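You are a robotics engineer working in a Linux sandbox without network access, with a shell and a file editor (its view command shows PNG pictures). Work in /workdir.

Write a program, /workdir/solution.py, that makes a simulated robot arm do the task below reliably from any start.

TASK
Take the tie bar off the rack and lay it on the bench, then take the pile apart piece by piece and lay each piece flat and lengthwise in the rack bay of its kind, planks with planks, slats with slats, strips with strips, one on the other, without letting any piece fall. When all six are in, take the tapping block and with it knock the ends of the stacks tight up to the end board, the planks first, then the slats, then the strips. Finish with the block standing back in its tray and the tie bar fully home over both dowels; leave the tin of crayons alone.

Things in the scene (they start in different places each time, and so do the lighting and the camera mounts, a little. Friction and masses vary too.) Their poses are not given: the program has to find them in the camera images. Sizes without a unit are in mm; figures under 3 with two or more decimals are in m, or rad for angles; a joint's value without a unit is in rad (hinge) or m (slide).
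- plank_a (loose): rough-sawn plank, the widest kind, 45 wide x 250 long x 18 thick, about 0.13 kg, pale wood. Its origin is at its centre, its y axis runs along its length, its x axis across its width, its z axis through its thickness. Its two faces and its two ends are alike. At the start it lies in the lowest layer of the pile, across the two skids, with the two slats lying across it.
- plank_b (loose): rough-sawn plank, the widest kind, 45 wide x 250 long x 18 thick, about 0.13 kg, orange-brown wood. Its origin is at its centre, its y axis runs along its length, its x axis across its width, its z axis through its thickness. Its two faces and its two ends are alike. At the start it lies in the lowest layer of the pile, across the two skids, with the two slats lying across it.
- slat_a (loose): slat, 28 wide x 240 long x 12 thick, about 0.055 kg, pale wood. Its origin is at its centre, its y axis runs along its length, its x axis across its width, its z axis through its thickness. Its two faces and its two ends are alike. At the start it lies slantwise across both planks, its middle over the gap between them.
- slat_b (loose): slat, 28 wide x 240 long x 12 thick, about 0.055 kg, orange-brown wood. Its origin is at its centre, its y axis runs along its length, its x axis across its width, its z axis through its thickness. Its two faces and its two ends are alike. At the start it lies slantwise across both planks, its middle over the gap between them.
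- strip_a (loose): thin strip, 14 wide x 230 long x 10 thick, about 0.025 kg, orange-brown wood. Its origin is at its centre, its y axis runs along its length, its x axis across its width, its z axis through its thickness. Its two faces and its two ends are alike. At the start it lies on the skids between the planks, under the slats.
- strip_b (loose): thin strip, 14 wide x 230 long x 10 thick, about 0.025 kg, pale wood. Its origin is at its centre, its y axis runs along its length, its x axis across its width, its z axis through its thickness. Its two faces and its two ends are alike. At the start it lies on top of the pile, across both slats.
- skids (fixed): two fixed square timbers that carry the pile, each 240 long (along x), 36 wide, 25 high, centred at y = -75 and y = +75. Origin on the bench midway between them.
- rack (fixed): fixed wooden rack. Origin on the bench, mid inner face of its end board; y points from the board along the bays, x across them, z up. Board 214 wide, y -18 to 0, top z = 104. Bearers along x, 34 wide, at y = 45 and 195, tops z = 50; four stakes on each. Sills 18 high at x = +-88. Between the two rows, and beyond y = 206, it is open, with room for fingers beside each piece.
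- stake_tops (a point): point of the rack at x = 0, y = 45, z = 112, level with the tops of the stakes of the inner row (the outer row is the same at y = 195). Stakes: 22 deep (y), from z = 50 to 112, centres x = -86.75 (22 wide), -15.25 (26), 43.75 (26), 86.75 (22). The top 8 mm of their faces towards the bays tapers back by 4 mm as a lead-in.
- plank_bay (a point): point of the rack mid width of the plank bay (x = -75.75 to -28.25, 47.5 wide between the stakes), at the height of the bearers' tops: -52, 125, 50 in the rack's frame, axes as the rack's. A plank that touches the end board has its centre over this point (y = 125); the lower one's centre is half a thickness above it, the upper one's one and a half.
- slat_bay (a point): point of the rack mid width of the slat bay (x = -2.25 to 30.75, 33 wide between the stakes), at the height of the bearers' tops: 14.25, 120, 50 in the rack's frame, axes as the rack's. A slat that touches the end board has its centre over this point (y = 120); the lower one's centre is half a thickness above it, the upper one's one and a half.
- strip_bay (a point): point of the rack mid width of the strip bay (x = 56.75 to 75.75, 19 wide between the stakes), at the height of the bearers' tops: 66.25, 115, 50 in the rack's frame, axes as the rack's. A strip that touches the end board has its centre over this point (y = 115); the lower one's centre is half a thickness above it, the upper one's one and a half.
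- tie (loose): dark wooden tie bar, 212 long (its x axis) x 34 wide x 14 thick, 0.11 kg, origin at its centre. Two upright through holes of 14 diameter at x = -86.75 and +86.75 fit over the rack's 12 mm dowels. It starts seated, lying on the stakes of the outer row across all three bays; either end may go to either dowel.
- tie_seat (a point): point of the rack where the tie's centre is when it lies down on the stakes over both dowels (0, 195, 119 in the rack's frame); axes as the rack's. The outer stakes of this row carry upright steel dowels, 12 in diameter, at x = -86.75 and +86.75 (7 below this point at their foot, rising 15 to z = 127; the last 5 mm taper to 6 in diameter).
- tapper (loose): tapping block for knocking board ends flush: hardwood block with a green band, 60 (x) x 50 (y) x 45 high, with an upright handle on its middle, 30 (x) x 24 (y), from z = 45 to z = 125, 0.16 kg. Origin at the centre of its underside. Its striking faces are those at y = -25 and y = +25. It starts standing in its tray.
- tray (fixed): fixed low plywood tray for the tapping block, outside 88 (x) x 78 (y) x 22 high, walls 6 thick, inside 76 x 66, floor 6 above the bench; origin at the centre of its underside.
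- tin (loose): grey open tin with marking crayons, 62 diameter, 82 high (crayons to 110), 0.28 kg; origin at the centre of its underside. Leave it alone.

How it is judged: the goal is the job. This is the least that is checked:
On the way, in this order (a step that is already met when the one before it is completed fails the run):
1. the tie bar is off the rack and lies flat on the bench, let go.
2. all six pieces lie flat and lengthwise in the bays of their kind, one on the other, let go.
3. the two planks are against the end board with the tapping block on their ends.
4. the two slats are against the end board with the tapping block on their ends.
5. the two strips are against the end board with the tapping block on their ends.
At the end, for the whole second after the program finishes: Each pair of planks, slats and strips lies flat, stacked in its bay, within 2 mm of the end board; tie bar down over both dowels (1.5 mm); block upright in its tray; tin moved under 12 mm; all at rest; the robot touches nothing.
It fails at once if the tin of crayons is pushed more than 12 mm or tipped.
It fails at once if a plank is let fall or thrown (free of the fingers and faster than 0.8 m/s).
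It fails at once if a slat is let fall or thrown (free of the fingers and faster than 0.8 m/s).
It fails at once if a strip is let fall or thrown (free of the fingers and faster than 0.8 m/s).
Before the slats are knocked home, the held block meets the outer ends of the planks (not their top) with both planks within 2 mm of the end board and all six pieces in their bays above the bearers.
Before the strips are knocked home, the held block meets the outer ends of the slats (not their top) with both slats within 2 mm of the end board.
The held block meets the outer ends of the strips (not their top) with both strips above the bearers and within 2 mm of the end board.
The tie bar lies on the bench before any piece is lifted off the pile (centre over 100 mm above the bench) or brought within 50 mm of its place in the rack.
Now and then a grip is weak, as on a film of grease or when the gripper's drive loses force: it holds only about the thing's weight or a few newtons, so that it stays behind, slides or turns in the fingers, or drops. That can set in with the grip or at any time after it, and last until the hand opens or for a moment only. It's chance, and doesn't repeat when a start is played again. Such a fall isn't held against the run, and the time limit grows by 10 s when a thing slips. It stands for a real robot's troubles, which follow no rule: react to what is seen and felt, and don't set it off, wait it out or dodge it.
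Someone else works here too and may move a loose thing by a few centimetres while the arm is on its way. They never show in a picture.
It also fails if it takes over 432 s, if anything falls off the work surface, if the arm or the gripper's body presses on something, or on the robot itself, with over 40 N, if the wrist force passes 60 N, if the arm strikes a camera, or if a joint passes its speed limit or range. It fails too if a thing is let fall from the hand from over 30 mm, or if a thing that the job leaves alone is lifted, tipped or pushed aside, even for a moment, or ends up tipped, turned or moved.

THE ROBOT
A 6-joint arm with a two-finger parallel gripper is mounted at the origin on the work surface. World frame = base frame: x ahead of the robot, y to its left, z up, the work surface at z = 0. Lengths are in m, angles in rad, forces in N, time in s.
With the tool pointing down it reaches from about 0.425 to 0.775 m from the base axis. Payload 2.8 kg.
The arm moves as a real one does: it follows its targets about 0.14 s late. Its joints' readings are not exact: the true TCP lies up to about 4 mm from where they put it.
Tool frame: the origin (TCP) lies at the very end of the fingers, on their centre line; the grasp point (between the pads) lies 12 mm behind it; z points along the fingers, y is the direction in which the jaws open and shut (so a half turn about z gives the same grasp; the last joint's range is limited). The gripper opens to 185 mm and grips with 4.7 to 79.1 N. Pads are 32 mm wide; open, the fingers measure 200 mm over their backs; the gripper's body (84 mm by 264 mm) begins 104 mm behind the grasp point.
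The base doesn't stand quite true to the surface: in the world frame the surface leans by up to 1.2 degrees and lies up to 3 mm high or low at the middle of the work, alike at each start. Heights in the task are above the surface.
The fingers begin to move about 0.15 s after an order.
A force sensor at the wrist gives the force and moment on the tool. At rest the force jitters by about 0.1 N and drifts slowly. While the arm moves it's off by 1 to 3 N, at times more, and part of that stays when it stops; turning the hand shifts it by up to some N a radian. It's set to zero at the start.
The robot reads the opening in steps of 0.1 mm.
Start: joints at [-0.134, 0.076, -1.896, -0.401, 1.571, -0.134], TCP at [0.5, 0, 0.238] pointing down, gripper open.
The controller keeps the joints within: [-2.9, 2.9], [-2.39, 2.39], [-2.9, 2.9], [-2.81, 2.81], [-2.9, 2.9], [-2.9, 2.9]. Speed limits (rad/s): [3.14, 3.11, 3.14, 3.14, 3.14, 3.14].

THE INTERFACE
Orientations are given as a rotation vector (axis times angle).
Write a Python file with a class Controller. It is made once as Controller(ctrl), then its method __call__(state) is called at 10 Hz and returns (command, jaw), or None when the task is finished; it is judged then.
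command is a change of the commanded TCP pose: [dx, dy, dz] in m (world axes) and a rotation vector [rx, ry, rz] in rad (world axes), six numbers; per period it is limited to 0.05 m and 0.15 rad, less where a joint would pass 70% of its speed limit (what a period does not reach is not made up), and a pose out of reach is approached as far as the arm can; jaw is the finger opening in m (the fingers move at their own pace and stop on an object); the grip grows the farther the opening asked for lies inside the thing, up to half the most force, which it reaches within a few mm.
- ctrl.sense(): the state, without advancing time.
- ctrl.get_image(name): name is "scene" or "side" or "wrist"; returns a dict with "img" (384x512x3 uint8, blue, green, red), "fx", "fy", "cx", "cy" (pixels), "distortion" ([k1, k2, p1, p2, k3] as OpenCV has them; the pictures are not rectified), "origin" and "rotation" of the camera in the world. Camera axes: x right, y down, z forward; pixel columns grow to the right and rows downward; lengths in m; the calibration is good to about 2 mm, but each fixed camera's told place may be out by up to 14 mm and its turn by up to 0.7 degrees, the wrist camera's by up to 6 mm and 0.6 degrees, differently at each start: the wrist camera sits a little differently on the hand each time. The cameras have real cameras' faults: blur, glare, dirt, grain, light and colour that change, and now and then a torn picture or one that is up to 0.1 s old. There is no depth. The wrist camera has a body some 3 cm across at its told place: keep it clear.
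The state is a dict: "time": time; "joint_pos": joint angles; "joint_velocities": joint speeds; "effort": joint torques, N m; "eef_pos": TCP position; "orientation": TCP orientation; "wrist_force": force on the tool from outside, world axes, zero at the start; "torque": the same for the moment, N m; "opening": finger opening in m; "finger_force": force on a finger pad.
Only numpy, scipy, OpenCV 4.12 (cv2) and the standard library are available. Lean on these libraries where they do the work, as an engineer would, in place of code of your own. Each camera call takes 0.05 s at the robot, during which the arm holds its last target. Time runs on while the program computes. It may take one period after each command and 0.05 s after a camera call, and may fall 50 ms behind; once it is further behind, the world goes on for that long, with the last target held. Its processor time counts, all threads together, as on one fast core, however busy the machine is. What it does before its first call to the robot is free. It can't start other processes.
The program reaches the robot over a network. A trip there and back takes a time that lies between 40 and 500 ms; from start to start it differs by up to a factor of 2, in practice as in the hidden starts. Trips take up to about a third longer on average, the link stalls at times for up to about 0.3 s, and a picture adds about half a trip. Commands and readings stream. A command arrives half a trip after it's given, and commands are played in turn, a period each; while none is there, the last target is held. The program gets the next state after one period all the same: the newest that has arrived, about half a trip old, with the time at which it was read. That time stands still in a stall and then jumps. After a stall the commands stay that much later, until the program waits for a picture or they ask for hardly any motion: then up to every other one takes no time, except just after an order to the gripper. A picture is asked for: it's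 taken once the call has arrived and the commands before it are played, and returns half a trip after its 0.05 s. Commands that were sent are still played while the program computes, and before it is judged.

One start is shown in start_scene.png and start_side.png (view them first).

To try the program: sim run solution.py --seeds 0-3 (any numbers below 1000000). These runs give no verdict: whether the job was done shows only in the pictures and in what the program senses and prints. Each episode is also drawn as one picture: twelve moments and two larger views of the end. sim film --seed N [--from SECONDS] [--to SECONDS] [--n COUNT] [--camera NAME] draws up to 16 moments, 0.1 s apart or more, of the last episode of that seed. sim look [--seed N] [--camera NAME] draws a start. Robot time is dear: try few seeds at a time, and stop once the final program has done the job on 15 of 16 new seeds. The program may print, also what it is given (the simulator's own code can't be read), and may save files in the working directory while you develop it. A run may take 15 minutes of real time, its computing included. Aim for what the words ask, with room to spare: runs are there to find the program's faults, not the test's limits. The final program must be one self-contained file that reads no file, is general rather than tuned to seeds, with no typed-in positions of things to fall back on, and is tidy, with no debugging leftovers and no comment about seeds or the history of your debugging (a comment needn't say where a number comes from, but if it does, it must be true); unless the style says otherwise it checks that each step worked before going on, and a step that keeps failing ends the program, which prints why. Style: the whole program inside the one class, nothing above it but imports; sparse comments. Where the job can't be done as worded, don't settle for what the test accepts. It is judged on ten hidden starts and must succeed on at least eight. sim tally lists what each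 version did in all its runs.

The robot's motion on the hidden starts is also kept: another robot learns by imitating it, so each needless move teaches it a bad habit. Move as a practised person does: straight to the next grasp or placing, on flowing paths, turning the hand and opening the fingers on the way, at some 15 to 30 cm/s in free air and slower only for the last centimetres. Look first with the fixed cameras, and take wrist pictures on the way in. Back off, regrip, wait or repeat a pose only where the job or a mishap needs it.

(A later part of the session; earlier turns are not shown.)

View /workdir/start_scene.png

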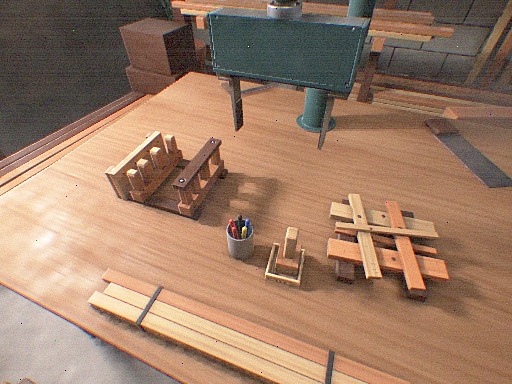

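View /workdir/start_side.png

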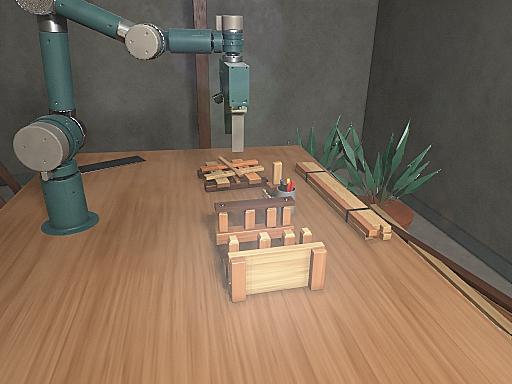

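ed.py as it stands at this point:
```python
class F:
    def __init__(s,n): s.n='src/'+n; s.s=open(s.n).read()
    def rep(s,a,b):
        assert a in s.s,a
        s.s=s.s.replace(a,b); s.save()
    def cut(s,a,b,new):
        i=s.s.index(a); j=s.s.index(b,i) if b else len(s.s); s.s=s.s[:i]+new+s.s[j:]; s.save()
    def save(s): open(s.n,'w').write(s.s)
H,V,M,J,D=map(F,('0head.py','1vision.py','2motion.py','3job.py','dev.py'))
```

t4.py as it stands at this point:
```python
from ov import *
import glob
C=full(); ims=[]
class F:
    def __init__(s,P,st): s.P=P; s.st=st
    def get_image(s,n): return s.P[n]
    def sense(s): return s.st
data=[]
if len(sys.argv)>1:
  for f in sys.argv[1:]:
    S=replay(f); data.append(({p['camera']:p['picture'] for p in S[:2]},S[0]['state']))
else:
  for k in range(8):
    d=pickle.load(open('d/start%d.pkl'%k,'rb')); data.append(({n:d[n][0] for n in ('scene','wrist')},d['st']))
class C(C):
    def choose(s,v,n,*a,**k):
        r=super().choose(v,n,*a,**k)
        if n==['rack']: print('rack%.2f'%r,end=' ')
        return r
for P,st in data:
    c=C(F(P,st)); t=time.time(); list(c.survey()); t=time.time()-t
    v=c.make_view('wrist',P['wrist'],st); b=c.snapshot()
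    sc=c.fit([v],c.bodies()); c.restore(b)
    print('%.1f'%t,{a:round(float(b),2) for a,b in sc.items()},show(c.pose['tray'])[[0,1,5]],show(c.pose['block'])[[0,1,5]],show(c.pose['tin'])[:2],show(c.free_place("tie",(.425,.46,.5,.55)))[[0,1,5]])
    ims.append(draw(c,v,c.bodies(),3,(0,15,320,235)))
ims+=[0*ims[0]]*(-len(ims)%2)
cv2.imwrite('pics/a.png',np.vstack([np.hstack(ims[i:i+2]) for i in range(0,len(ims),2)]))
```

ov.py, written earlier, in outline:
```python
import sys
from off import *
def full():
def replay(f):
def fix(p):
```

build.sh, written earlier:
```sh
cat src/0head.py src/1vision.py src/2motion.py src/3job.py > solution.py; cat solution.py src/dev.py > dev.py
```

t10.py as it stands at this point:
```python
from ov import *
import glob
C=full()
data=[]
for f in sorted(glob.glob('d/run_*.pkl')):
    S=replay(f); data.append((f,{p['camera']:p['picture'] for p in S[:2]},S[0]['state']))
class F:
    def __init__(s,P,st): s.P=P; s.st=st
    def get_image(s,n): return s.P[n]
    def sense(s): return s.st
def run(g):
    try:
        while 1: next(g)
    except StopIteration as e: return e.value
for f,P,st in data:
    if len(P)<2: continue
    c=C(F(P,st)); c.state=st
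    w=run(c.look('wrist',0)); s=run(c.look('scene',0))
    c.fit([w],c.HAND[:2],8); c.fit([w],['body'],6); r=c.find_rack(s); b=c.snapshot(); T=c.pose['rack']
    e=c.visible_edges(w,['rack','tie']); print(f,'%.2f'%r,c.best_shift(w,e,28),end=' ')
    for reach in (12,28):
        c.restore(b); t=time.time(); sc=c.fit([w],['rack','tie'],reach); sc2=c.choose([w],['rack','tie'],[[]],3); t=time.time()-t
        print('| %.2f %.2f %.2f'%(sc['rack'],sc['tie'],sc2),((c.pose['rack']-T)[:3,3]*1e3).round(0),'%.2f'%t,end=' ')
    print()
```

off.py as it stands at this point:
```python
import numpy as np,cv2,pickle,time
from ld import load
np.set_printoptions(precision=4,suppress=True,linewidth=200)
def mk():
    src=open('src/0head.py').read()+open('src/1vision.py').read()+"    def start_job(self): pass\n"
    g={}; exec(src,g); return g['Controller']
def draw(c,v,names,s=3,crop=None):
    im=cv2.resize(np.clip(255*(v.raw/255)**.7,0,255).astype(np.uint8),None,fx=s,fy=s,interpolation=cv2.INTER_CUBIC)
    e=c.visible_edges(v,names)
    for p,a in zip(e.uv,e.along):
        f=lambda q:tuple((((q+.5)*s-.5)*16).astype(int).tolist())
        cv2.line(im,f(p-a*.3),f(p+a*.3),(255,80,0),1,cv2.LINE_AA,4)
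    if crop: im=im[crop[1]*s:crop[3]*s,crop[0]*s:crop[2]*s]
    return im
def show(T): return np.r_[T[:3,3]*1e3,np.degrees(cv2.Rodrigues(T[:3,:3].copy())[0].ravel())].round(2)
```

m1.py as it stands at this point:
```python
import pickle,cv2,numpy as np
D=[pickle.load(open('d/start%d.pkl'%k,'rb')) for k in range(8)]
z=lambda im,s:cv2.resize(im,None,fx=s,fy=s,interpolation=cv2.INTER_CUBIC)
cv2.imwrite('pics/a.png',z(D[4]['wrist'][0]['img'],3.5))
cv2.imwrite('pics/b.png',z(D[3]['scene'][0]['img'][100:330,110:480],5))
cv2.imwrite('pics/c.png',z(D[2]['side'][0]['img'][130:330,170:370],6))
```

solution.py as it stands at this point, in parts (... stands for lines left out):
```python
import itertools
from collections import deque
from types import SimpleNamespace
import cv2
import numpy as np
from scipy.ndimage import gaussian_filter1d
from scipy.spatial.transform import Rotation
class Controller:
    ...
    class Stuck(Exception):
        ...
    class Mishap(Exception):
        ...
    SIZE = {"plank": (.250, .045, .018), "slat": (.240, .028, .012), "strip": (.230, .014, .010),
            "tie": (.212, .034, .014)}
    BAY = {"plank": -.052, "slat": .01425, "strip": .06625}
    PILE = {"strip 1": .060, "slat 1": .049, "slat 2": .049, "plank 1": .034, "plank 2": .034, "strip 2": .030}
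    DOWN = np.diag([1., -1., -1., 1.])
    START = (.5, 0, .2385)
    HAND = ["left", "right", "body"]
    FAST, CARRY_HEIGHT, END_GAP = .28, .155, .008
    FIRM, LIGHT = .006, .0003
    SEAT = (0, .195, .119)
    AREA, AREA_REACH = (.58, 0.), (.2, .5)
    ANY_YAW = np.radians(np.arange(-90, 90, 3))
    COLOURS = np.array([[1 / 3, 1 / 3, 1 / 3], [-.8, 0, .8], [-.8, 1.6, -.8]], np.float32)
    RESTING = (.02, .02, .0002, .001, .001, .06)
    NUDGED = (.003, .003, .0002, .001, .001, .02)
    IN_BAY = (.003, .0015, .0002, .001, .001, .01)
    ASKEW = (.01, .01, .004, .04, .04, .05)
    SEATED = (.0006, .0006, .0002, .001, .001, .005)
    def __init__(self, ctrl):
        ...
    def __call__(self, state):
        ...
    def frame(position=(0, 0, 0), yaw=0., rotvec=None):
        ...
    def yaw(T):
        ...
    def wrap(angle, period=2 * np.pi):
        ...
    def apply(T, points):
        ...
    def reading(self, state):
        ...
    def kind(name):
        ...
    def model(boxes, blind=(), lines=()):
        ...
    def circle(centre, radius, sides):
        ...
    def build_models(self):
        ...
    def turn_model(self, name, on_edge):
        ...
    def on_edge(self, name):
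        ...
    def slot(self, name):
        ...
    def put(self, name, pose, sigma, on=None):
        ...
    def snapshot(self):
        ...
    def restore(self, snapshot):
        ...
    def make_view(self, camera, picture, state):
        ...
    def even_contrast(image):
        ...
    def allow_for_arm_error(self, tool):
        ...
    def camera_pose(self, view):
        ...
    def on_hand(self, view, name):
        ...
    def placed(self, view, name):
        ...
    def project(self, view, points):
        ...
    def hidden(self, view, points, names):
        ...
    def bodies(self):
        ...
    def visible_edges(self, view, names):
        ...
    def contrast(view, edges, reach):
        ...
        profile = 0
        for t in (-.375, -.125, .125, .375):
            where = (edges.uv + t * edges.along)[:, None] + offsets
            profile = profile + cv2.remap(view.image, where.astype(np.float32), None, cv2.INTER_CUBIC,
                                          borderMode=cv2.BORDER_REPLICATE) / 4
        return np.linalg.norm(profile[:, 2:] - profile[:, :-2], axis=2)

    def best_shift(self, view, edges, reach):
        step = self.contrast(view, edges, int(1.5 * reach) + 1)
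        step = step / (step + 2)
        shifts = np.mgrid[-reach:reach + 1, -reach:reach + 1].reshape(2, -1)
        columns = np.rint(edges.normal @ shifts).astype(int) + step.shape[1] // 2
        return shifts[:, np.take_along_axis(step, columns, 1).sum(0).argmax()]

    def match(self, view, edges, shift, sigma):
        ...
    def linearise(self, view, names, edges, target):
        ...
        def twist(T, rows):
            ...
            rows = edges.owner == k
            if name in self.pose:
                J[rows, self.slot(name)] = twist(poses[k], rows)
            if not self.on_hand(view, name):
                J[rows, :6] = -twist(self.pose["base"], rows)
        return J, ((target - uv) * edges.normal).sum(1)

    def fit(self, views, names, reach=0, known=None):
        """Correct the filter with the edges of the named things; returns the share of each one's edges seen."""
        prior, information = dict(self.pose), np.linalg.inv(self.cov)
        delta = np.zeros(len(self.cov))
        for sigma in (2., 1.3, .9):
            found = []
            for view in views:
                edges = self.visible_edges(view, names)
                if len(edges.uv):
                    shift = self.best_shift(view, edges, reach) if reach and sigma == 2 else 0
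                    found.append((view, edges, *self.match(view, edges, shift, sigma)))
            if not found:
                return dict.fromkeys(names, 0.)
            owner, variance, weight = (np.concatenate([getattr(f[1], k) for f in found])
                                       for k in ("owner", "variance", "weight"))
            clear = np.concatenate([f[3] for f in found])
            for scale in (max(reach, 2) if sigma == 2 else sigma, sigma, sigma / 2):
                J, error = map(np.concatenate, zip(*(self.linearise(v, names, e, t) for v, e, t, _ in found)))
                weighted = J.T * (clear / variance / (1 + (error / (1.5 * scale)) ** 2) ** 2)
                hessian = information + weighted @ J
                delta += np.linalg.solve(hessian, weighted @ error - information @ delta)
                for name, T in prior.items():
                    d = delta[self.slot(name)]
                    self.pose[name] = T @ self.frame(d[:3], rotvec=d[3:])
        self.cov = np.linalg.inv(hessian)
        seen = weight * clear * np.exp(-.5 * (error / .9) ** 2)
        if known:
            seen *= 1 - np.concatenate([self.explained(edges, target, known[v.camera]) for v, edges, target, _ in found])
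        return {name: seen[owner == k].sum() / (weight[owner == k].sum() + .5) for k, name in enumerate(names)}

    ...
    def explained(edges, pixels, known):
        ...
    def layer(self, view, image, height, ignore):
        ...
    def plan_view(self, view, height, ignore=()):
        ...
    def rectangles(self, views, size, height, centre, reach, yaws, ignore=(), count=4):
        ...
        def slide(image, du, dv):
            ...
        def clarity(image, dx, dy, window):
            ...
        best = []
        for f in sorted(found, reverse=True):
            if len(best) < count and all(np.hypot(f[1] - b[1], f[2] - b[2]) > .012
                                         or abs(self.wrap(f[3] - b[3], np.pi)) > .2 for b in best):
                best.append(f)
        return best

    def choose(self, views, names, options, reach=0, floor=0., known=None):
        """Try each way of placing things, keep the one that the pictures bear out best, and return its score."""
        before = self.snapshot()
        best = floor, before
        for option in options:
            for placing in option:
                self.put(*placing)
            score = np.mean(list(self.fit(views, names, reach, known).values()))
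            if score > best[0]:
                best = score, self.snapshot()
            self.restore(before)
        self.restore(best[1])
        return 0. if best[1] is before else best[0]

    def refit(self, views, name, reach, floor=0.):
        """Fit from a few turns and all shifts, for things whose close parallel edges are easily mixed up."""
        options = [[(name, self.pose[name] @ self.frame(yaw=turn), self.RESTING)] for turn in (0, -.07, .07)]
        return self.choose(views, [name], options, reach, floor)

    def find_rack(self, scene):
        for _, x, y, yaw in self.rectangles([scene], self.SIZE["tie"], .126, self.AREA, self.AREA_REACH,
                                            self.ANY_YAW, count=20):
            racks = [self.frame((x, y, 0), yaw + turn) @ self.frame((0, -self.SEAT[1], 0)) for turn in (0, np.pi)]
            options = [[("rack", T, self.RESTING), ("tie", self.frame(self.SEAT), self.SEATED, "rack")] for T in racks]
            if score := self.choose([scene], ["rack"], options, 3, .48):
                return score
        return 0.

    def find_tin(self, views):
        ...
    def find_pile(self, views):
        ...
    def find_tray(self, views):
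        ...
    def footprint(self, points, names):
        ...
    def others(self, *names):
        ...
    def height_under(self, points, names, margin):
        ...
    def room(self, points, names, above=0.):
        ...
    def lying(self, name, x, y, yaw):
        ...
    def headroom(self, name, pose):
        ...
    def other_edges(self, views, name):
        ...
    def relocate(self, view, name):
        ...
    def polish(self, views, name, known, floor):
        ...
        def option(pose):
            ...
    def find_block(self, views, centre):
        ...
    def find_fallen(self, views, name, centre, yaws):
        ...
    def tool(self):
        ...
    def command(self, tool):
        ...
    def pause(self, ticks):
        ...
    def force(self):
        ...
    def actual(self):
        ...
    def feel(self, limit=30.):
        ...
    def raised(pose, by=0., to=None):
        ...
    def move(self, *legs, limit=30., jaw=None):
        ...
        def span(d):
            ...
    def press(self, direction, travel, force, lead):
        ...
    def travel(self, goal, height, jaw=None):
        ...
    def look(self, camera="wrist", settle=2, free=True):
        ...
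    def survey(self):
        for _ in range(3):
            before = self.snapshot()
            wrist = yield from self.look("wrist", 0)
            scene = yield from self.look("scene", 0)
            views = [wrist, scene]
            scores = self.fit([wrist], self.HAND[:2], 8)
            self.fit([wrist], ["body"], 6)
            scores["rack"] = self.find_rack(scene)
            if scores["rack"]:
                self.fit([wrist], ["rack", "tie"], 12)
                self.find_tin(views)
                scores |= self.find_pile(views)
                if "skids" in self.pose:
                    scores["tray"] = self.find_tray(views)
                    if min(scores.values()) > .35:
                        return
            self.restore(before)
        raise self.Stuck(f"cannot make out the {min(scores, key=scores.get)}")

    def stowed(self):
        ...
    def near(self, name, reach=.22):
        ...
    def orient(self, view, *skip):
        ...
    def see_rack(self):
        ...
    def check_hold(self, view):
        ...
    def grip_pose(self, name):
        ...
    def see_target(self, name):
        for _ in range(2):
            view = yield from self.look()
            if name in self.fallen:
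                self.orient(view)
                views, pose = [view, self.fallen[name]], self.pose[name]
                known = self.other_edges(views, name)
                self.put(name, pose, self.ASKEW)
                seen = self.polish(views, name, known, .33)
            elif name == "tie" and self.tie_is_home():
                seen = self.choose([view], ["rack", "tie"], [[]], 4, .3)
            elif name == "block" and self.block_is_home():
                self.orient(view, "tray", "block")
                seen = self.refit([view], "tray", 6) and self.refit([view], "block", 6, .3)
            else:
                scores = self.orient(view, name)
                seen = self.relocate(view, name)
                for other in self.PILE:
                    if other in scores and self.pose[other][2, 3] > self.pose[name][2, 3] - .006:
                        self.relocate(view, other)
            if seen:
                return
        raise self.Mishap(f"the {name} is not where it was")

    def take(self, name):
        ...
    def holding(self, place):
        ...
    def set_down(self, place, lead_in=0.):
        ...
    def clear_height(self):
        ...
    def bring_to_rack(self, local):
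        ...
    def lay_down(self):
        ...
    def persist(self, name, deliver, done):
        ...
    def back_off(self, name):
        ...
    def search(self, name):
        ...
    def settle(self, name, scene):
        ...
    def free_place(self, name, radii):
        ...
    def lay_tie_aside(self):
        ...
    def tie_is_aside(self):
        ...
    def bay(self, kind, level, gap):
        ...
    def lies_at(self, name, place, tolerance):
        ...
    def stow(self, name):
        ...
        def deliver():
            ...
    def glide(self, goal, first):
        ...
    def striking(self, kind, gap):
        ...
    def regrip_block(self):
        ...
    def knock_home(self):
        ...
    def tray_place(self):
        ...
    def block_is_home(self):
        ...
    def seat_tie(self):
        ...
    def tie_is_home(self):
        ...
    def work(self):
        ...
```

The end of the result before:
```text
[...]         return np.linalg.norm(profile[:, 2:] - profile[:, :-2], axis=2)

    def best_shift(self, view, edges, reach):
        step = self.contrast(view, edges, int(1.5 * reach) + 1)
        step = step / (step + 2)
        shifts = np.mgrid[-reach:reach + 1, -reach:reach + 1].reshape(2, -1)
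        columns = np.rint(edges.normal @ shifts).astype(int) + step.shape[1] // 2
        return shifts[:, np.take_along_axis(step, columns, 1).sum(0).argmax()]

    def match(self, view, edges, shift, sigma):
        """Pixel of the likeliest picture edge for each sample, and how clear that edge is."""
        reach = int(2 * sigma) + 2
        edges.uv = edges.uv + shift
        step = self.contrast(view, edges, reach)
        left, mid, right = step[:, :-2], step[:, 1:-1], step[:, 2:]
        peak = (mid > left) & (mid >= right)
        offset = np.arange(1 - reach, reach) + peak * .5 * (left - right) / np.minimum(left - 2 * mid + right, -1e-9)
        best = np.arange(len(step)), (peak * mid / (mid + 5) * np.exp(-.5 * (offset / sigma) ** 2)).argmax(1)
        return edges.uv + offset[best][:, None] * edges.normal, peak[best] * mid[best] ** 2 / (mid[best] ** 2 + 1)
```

```bash
cd /workdir && cat > e.py <<'E'
from ed import *
V.rep('''    def best_shift(self, view, edges, reach):
''','''    def best_shift(self, view, edges, reach, rank):
        """The shift in pixels that brings the most edge samples on to picture edges, or a runner-up."""
''')
V.rep('''        return shifts[:, np.take_along_axis(step, columns, 1).sum(0).argmax()]
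''','''        merit = np.take_along_axis(step, columns, 1).sum(0).reshape(-1, 2 * reach + 1)
        merit *= merit >= cv2.dilate(merit, np.ones((5, 5)))
        return shifts[:, np.argsort(-merit.ravel())[rank]]
''')
V.rep("def fit(self, views, names, reach=0, known=None):","def fit(self, views, names, reach=0, known=None, rank=0):")
V.rep("self.best_shift(view, edges, reach) if","self.best_shift(view, edges, reach, rank) if")
V.rep('''    def find_rack(self, scene):''','''    def register(self, view, names, reach, floor):
        """Fit from each of the likeliest shifts, since the rack's rows of stakes also fit nearly where it is not."""
        before = self.snapshot()
        best = floor, before
        for rank in range(6):
            self.fit([view], names, reach, rank=rank)
            score = self.fit([view], names)[names[0]]
            if score > best[0]:
                best = score, self.snapshot()
            self.restore(before)
        self.restore(best[1])
        return 0. if best[1] is before else best[0]

    def find_rack(self, scene):''')
E
python3 e.py; sh build.sh; python3 - <<'E'
s=open('/workdir/t10.py').read()
i=s.index("    e=c.visible")
s=s[:i]+'''    e=c.visible_edges(w,['rack','tie']); print(f,'%.2f'%r)
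    for k in range(6):
        c.restore(b); sh=c.best_shift(w,e,18,k); sc=c.fit([w],['rack','tie'],18,rank=k); sc2=c.fit([w],['rack','tie'])
        print('   ',sh,'%.2f %.2f %.2f'%(sc['rack'],sc['tie'],sc2['rack']),((c.pose['rack']-T)[:2,3]*1e3).round(0),end=' ')
    print()
'''
open('/workdir/t10.py','w').write(s)
E
python3 t10.py
```

```text
d/run_10064_1603.pkl 0.66
    [ 2 -4] 0.70 0.71 0.70 [ 6. -3.]     [-2 15] 0.30 0.41 0.30 [-20.   2.]     [-1 11] 0.27 0.44 0.27 [-17.  -1.]     [-9 -5] 0.31 0.27 0.31 [ 8. 18.]     [  5 -18] 0.25 0.36 0.25 [28. -7.]     [18 -3] 0.30 0.23 0.30 [  5. -26.] 
d/run_10102_1641.pkl 0.69
    [-3  4] 0.58 0.64 0.59 [-6.  2.]     [-6 18] 0.32 0.51 0.32 [-28.   5.]     [  1 -16] 0.25 0.40 0.25 [23.  2.]     [  0 -11] 0.27 0.43 0.27 [16.  1.]     [15  5] 0.30 0.31 0.30 [ -8. -22.]     [10  4] 0.30 0.25 0.30 [ -7. -20.] 
d/run_9606_1624.pkl 0.69
    [ 4 10] 0.27 0.46 0.27 [-15.  -4.]     [ 5 -8] 0.40 0.65 0.42 [11. -6.]     [12 -9] 0.25 0.28 0.28 [ 13. -14.]     [-3 10] 0.21 0.21 0.22 [-15.  -2.]     [-14  -8] 0.17 0.30 0.17 [13. 23.]     [-18  11] 0.15 0.23 0.15 [-17.  26.] 
d/run_9641_1704.pkl 0.68
    [ 8 -4] 0.54 0.68 0.54 [ 7. -8.]     [ 5 14] 0.24 0.51 0.24 [-20.  -4.]     [7 3] 0.14 0.43 0.14 [ -3. -11.]     [ 9 15] 0.19 0.30 0.19 [-21. -17.]     [-12  -7] 0.18 0.30 0.19 [10. 18.]     [10 12] 0.18 0.33 0.18 [-19. -16.] 
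d/run_9670_1505.pkl 0.71
    [ 8 -5] 0.60 0.68 0.60 [ 9. -9.]     [ 5 14] 0.28 0.56 0.28 [-19.  -7.]     [ 3 -6] 0.36 0.35 0.36 [ 9. -8.]     [10 13] 0.20 0.37 0.21 [-20. -16.]     [-15  -7] 0.18 0.32 0.20 [ 9. 15.]     [ 10 -18] 0.18 0.39 0.19 [ 28. -18.] 
d/run_9818_1609.pkl 0.69
    [3 5] 0.56 0.67 0.56 [-8. -3.]     [ 2 18] 0.34 0.45 0.34 [-28.  -4.]     [-5  6] 0.36 0.30 0.37 [-8.  7.]     [-4  2] 0.34 0.23 0.34 [-4.  6.]     [ 6 -7] 0.32 0.21 0.32 [11. -8.]     [  6 -12] 0.32 0.25 0.32 [ 17. -13.] 
d/run_9837_1720.pkl 0.71
    [4 1] 0.66 0.67 0.66 [-2. -7.]     [ 2 18] 0.31 0.56 0.32 [-27.  -3.]     [-1  1] 0.45 0.41 0.46 [-3. -4.]     [  7 -17] 0.27 0.38 0.29 [25. -7.]     [  6 -13] 0.27 0.34 0.28 [19. -9.]     [-8  1] 0.27 0.28 0.28 [-2. 12.] 
d/run_9943_1380.pkl 0.81
    [ 1 -3] 0.56 0.69 0.56 [4. 2.]     [-4 15] 0.29 0.50 0.30 [-23.   5.]     [-7 -3] 0.31 0.34 0.32 [4. 8.]     [-3 10] 0.23 0.38 0.24 [-17.   4.]     [-2  6] 0.23 0.53 0.23 [-13.   3.]     [  3 -18] 0.24 0.36 0.24 [29. -6.] 
d/run_9982_1816.pkl 0.79
    [1 6] 0.62 0.64 0.62 [-10.  -1.]     [ 0 18] 0.26 0.47 0.26 [-30.  -1.]     [  2 -10] 0.25 0.40 0.28 [17.  1.]     [  6 -10] 0.23 0.21 0.23 [ 15. -14.]     [15  5] 0.23 0.23 0.23 [ -6. -24.]     [-12   6] 0.25 0.22 0.25 [-10.  15.] 
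d/run_9983_1727.pkl 0.77
    [1 6] 0.58 0.70 0.58 [-8. -1.]     [-1 18] 0.39 0.50 0.40 [-28.   2.]     [-5  6] 0.39 0.40 0.39 [-9. 11.]     [  4 -12] 0.34 0.44 0.35 [17. -5.]     [ 3 -6] 0.37 0.47 0.36 [10. -7.]     [-12   6] 0.41 0.37 0.41 [-9. 18.]
```

```bash
cd /workdir && cat > e.py <<'E'
from ed import *
s=open('src/1vision.py').read()
i=s.index("    def register("); j=s.index("    def find_rack(")
open('src/1vision.py','w').write(s[:i]+s[j:])
V.rep('''reach=0, floor=0., known=None):
        """Try each way''','''reach=0, floor=0., known=None, shifts=1):
        """Try each way''')
V.rep('''        for option in options:
            for placing in option:''','''        for option, rank in itertools.product(options, range(shifts)):
            for placing in option:''')
V.rep("self.fit(views, names, reach, known).values()","self.fit(views, names, reach, known, rank).values()")
J.rep('''                self.fit([wrist], ["rack", "tie"], 12)
''','''                # The cameras disagree by up to a stake's width, so the likeliest shift may be the wrong one.
                scores["rack"] = self.choose([wrist], ["rack", "tie"], [[]], 18, shifts=5)
''')
J.rep('''                seen = self.choose([view], ["rack", "tie"], [[]], 4, .3)
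''','''                afresh = [("rack", self.pose["rack"], self.RESTING), ("tie", self.frame(self.SEAT), self.SEATED, "rack")]
                seen = (self.choose([view], ["rack", "tie"], [[]], 4, .5)
                        or self.choose([view], ["rack", "tie"], [afresh], 28, .3, shifts=5))
''')
E
cat ed.py; python3 e.py; sh build.sh; grep -n "def register" solution.py; python3 t4.py d/run_*.pkl; cat > t11.py <<'E'
from ov import *
import glob
C=full()
for f in sorted(glob.glob('d/run_*.pkl')):
    S=replay(f); c,v=setup(C,S[2],False); b=c.snapshot(); T=c.pose['rack']
    a=c.choose([v],['rack','tie'],[[]],4); d=((c.pose['rack']-T)[:2,3]*1e3).round(1); c.restore(b)
    afresh = [("rack", c.pose["rack"], c.RESTING), ("tie", c.frame(c.SEAT), c.SEATED, "rack")]
    w=c.choose([v], ["rack", "tie"], [afresh], 28, .3, shifts=5)
    print(f,'%.2f'%a,d,'%.2f'%w,((c.pose['rack']-T)[:2,3]*1e3).round(1))
E
python3 t11.py
```

View /workdir/pics/film_32_8.png

```text
class F:
    def __init__(s,n): s.n='src/'+n; s.s=open(s.n).read()
    def rep(s,a,b):
        assert a in s.s,a
        s.s=s.s.replace(a,b); s.save()
    def cut(s,a,b,new):
        i=s.s.index(a); j=s.s.index(b,i) if b else len(s.s); s.s=s.s[:i]+new+s.s[j:]; s.save()
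    def save(s): open(s.n,'w').write(s.s)
H,V,M,J,D=map(F,('0head.py','1vision.py','2motion.py','3job.py','dev.py'))
472:    def register(self, view, names, reach, floor):
rack0.66 2.6 {'rack': 0.7, 'skids': 0.52, 'tray': 0.53, 'block': 0.56, 'tin': 0.65, 'body': 0.8, 'left': 0.91, 'right': 0.87, 'tie': 0.71, 'strip 1': 0.72, 'slat 1': 0.62, 'slat 2': 0.6, 'plank 1': 0.69, 'plank 2': 0.72} [675.51  81.89   4.92] [673.12  82.64   5.31] [674.32 -30.51] [424.62  17.92 -87.58]
rack0.69 2.6 {'rack': 0.59, 'skids': 0.47, 'tray': 0.73, 'block': 0.57, 'tin': 0.49, 'body': 0.81, 'left': 0.86, 'right': 0.89, 'tie': 0.71, 'strip 1': 0.72, 'slat 1': 0.6, 'slat 2': 0.58, 'plank 1': 0.73, 'plank 2': 0.59} [667.35 -36.58  -0.94] [667.75 -39.18  -1.21] [678.23  81.61] [424.08  27.89 -86.24]
rack0.69 2.4 {'rack': 0.42, 'skids': 0.51, 'tray': 0.63, 'block': 0.45, 'tin': 0.69, 'body': 0.73, 'left': 0.84, 'right': 0.87, 'tie': 0.6, 'strip 1': 0.59, 'slat 1': 0.54, 'slat 2': 0.58, 'plank 1': 0.72, 'plank 2': 0.54} [673.63  86.98 177.74] [673.23  86.11 176.94] [680.97 -36.18] [424.69  16.29 -87.8 ]
rack0.68 2.3 {'rack': 0.53, 'skids': 0.51, 'tray': 0.72, 'block': 0.51, 'tin': 0.73, 'body': 0.79, 'left': 0.83, 'right': 0.87, 'tie': 0.69, 'strip 1': 0.73, 'slat 1': 0.6, 'slat 2': 0.65, 'plank 1': 0.73, 'plank 2': 0.52} [673.46  88.11  11.46] [674.05  86.25   9.37] [673.12 -23.49] [424.6   18.5  -87.51]
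rack0.71 2.3 {'rack': 0.6, 'skids': 0.52, 'tray': 0.67, 'block': 0.56, 'tin': 0.64, 'body': 0.77, 'left': 0.88, 'right': 0.87, 'tie': 0.68, 'strip 1': 0.76, 'slat 1': 0.64, 'slat 2': 0.62, 'plank 1': 0.75, 'plank 2': 0.65} [677.83  83.57 173.42] [675.05  84.18 173.99] [660.17 -24.21] [424.45  21.67 -87.08]
rack0.69 4.2 {'rack': 0.56, 'skids': 0.46, 'tray': 0.66, 'block': 0.61, 'tin': 0.57, 'body': 0.78, 'left': 0.86, 'right': 0.8, 'tie': 0.68, 'strip 1': 0.74, 'slat 1': 0.73, 'slat 2': 0.59, 'plank 1': 0.71, 'plank 2': 0.64} [677.41  84.06   4.98] [677.97  86.19   6.63] [671.19 -30.1 ] [424.09  27.83 -86.25]
rack0.71 2.7 {'rack': 0.67, 'skids': 0.47, 'tray': 0.66, 'block': 0.49, 'tin': 0.56, 'body': 0.79, 'left': 0.86, 'right': 0.86, 'tie': 0.66, 'strip 1': 0.72, 'slat 1': 0.31, 'slat 2': 0.57, 'plank 1': 0.64, 'plank 2': 0.65} [674.3   85.15  10.88] [677.74  83.11  10.41] [675.89 -25.72] [424.44  21.74 -87.07]
rack0.81 2.6 {'rack': 0.56, 'skids': 0.42, 'tray': 0.69, 'block': 0.56, 'tin': 0.7, 'body': 0.76, 'left': 0.76, 'right': 0.83, 'tie': 0.73, 'strip 1': 0.6, 'slat 1': 0.54, 'slat 2': 0.53, 'plank 1': 0.66, 'plank 2': 0.52} [667.43  84.99   2.15] [664.38  85.77   2.33] [678.61 -21.62] [424.45  21.56 -87.09]
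rack0.79 2.4 {'rack': 0.62, 'skids': 0.51, 'tray': 0.74, 'block': 0.64, 'tin': 0.51, 'body': 0.72, 'left': 0.86, 'right': 0.83, 'tie': 0.69, 'strip 1': 0.71, 'slat 1': 0.67, 'slat 2': 0.62, 'plank 1': 0.67, 'plank 2': 0.62} [677.04 -24.86  14.02] [678.05 -25.16  13.04] [675.9   92.41] [422.65  44.63 -83.97]
rack0.00 rack0.00 rack0.00 rack0.77 d/run_10064_1603.pkl 0.61 [-0.3 -0.2] 0.63 [-2.  -0.6]
d/run_10102_1641.pkl 0.61 [-0.6 -0.1] 0.62 [-1.3 -1.3]
d/run_9606_1624.pkl 0.28 [ 0.1 -0.4] 0.51 [24.7 -1.2]
d/run_9641_1704.pkl 0.59 [ 0.4 -0.4] 0.59 [-0.6 -0.9]
d/run_9670_1505.pkl 0.59 [-0.3 -0.2] 0.59 [-1.  -0.6]
d/run_9818_1609.pkl 0.55 [ 0.3 -0.3] 0.50 [-1.1 -0.3]
d/run_9837_1720.pkl 0.63 [ 1.  -0.7] 0.64 [-0.1 -0.5]
d/run_9943_1380.pkl 0.59 [ 1.4 -0.8] 0.52 [ 0.1 -1.6]
d/run_9982_1816.pkl 0.57 [-0.3 -0.1] 0.55 [-1.2 -0.4]
d/run_9983_1727.pkl 0.60 [ 0.4 -0.4] 0.59 [-0.6 -0.6]
Traceback (most recent call last):
  File "/workdir/t4.py", line 21, in <module>
    c=C(F(P,st)); t=time.time(); list(c.survey()); t=time.time()-t
                                 ~~~~^^^^^^^^^^^^
  File "<string>", line 822, in survey
  File "<string>", line 520, in find_pile
  File "<string>", line 414, in rectangles
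  File "<string>", line 395, in layer
  File "<string>", line 257, in hidden
  File "<string>", line 244, in placed
KeyError: 'slat 2'
```

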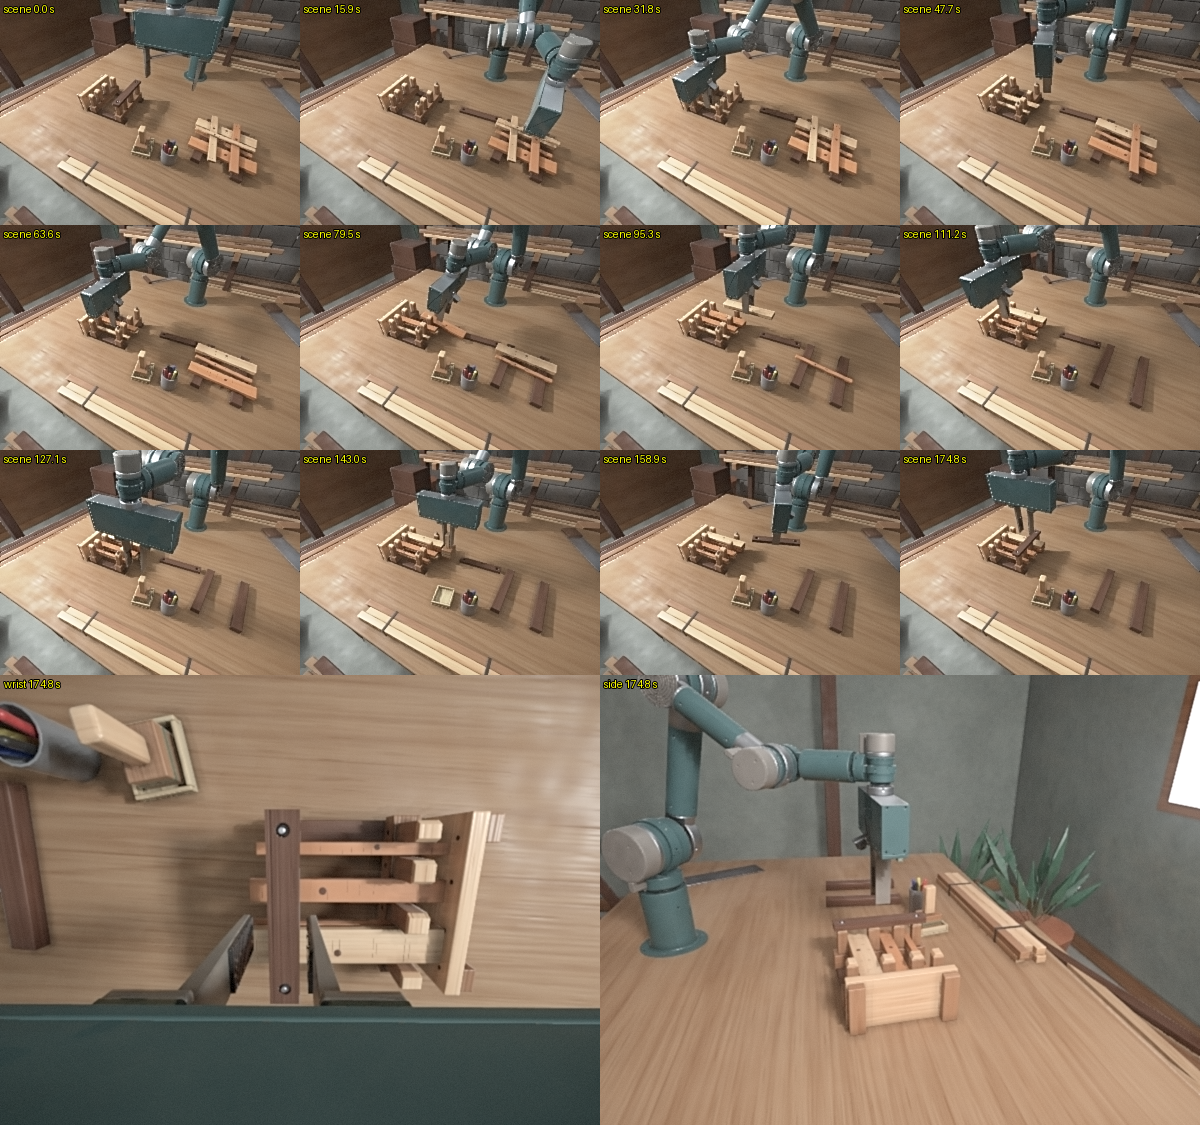

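```bash
cd /workdir && python3 - <<'E'
s=open('src/1vision.py').read()
i=s.index("    def register("); j=s.index("    def find_rack(")
open('src/1vision.py','w').write(s[:i]+s[j:])
E
sh build.sh; cat > t12.py <<'E'
from ov import *
C=full()
class F:
    def __init__(s,P,st): s.P=P; s.st=st
    def get_image(s,n): return s.P[n]
    def sense(s): return s.st
class C(C):
    def rectangles(s,v,size,*a,**k):
        r=super().rectangles(v,size,*a,**k)
        if size[0]>.22: print(size,[tuple(np.round((f[0]*100,f[1]*1e3,f[2]*1e3,np.degrees(f[3]))).astype(int).tolist()) for f in r])
        return r
    def choose(s,v,n,*a,**k):
        r=super().choose(v,n,*a,**k); print('  ',n,'%.2f'%r,show(s.pose[n[0]])[[0,1,5]] if r else ''); return r
ims=[]
for f in sys.argv[1:]:
    S=replay(f); P={p['camera']:p['picture'] for p in S[:2]}; st=S[0]['state']
    c=C(F(P,st))
    try: list(c.survey())
    except Exception as e: print(e)
    ims.append(np.hstack([draw(c,c.make_view('wrist',P['wrist'],st),c.bodies(),3,(0,15,260,235)),draw(c,c.make_view('scene',P['scene'],st),c.bodies(),3,(250,130,510,350))]))
cv2.imwrite('pics/a.png',np.vstack(ims))
E
python3 t12.py d/run_9983_1727.pkl d/run_9837_1720.pkl d/run_9818_1609.pkl; ls *.py
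```

View /workdir/pics/a.png

```text
   ['rack'] 0.00 
   ['rack'] 0.00 
   ['rack'] 0.00 
   ['rack'] 0.77 [ 537.35 -416.68   -0.99]
   ['rack', 'tie'] 0.64 [ 529.06 -417.33   -1.07]
(0.23, 0.014, 0.01) [(64, 543, 254, -57), (48, 533, 297, 21), (47, 597, 171, -57), (46, 560, 230, -60), (45, 581, 167, -57)]
   ['strip 1'] 0.55 [533.08 299.72  19.54]
(0.24, 0.028, 0.012) [(65, 550, 210, 21), (44, 605, 176, -60), (42, 566, 240, -57), (42, 579, 170, -57), (42, 653, 196, -81)]
   ['slat 1'] 0.57 [548.89 210.79  21.79]
   ['slat 2'] 0.00 
'slat 2'
   ['rack'] 0.71 [ 513.06 -414.07    1.21]
   ['rack', 'tie'] 0.67 [ 510.88 -420.65    1.09]
(0.23, 0.014, 0.01) [(67, 549, 248, -90), (52, 549, 329, -90), (49, 554, 198, 9), (47, 549, 300, 87), (46, 530, 238, 87)]
   ['strip 1'] 0.68 [547.88 246.58 -91.3 ]
(0.24, 0.028, 0.012) [(60, 546, 206, 9), (58, 539, 294, 15), (46, 659, 189, -78), (43, 570, 305, 12), (43, 574, 213, 6)]
   ['slat 1'] 0.58 [547.28 206.85   9.58]
   ['slat 2'] 0.46 [540.4  294.37  15.66]
(0.25, 0.045, 0.018) [(64, 599, 262, -87), (56, 483, 248, -84), (49, 604, 175, -87), (49, 602, 202, -87), (42, 593, 322, -87)]
   ['plank 1'] 0.66 [482.36 246.72 -82.37]
   ['plank 2'] 0.66 [598.24 259.27 -86.29]
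   ['skids'] 0.62 [540.7  252.69   4.58]
   ['tray', 'block'] 0.62 [674.3   85.15  10.88]
   ['rack'] 0.69 [ 536.78 -399.33    5.65]
   ['rack', 'tie'] 0.62 [ 529.27 -402.11    5.74]
(0.23, 0.014, 0.01) [(66, 539, 253, 81), (49, 547, 199, 12), (46, 551, 327, 81), (44, 533, 253, -81), (43, 510, 251, -84)]
   ['strip 1'] 0.75 [538.39 252.41  80.04]
(0.24, 0.028, 0.012) [(70, 539, 207, 12), (69, 533, 294, 15), (48, 633, 227, 12), (46, 626, 319, 15), (45, 661, 235, 15)]
   ['slat 1'] 0.68 [533.05 293.06  15.59]
   ['slat 2'] 0.67 [540.09 207.47  11.25]
(0.25, 0.045, 0.018) [(60, 591, 255, -87), (60, 474, 250, -84), (47, 594, 207, -87), (47, 595, 183, -87), (43, 579, 252, -78)]
   ['plank 1'] 0.78 [474.58 250.37 -84.65]
   ['plank 2'] 0.77 [590.63 253.96 -85.85]
   ['skids'] 0.59 [534.91 250.     5.46]
   ['tray', 'block'] 0.70 [677.41  84.06   4.98]
cal.py
cal2.py
dev.py
e.py
ed.py
inj.py
ld.py
m0.py
m1.py
m2.py
m3.py
off.py
ov.py
probe0.py
probe1.py
solution.py
t1.py
t10.py
t11.py
t12.py
t2.py
t3.py
t4.py
t5.py
t6.py
t7.py
t8.py
t9.py
tl.py
```

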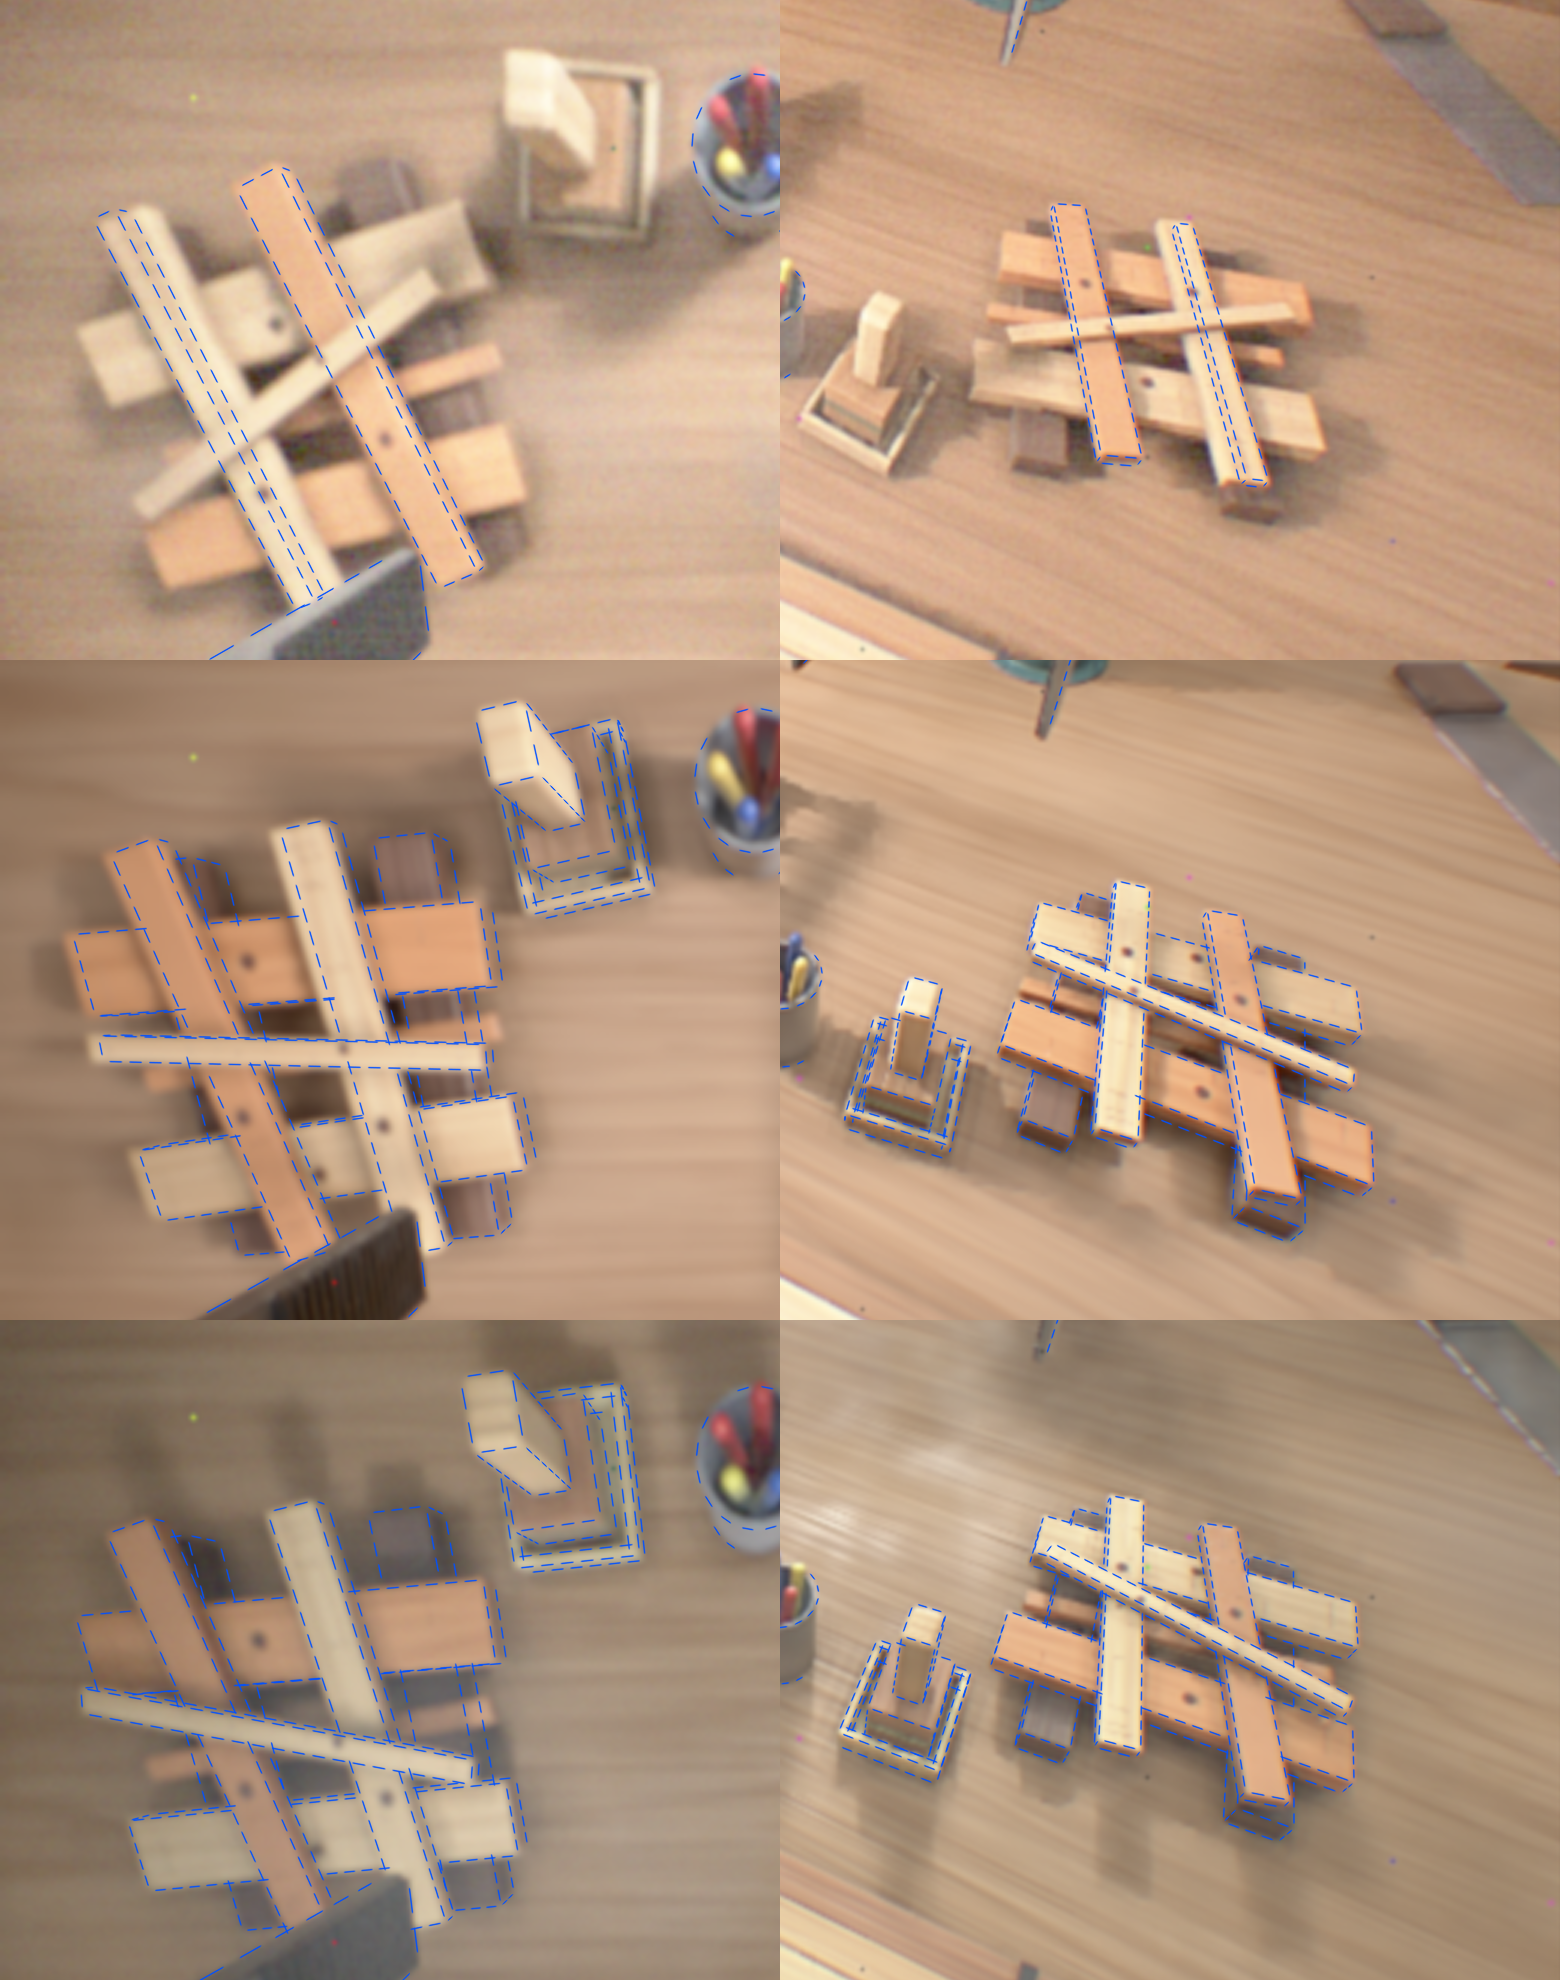

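```bash
cd /workdir && mkdir -p s && cat > grab.py <<'E'
import pickle
class Controller:
    def __init__(s,c): s.c=c
    def __call__(s,st):
        P={n:s.c.get_image(n) for n in ('wrist','scene')}
        pickle.dump((P,s.c.sense()),open('s/%d_%d.pkl'%tuple(round(x*1e4) for x in P['scene']['origin'][:2]),'wb'))
E
time sim run grab.py --seeds 500-523 2>&1 | tail -5; ls s | wc -l
python3 - <<'E'
from ov import *
import glob
for f in glob.glob('d/run_*.pkl'):
    S=replay(f); pickle.dump(({p['camera']:p['picture'] for p in S[:2]},S[0]['state']),open('s/r'+f[6:],'wb'))
E
```

```text
seed 522: ran (2.38 s)
  peaks (forces smoothed over 0.04 s; joint_speed as a share of its limit): {'wrist_N': 0.03, 'joint_speed': 0.0}
seed 523: ran (2.45 s)
  peaks (forces smoothed over 0.04 s; joint_speed as a share of its limit): {'wrist_N': 0.03, 'joint_speed': 0.0}
24 run
24

real	0m40.713s
user	0m0.037s
sys	0m0.011s
```

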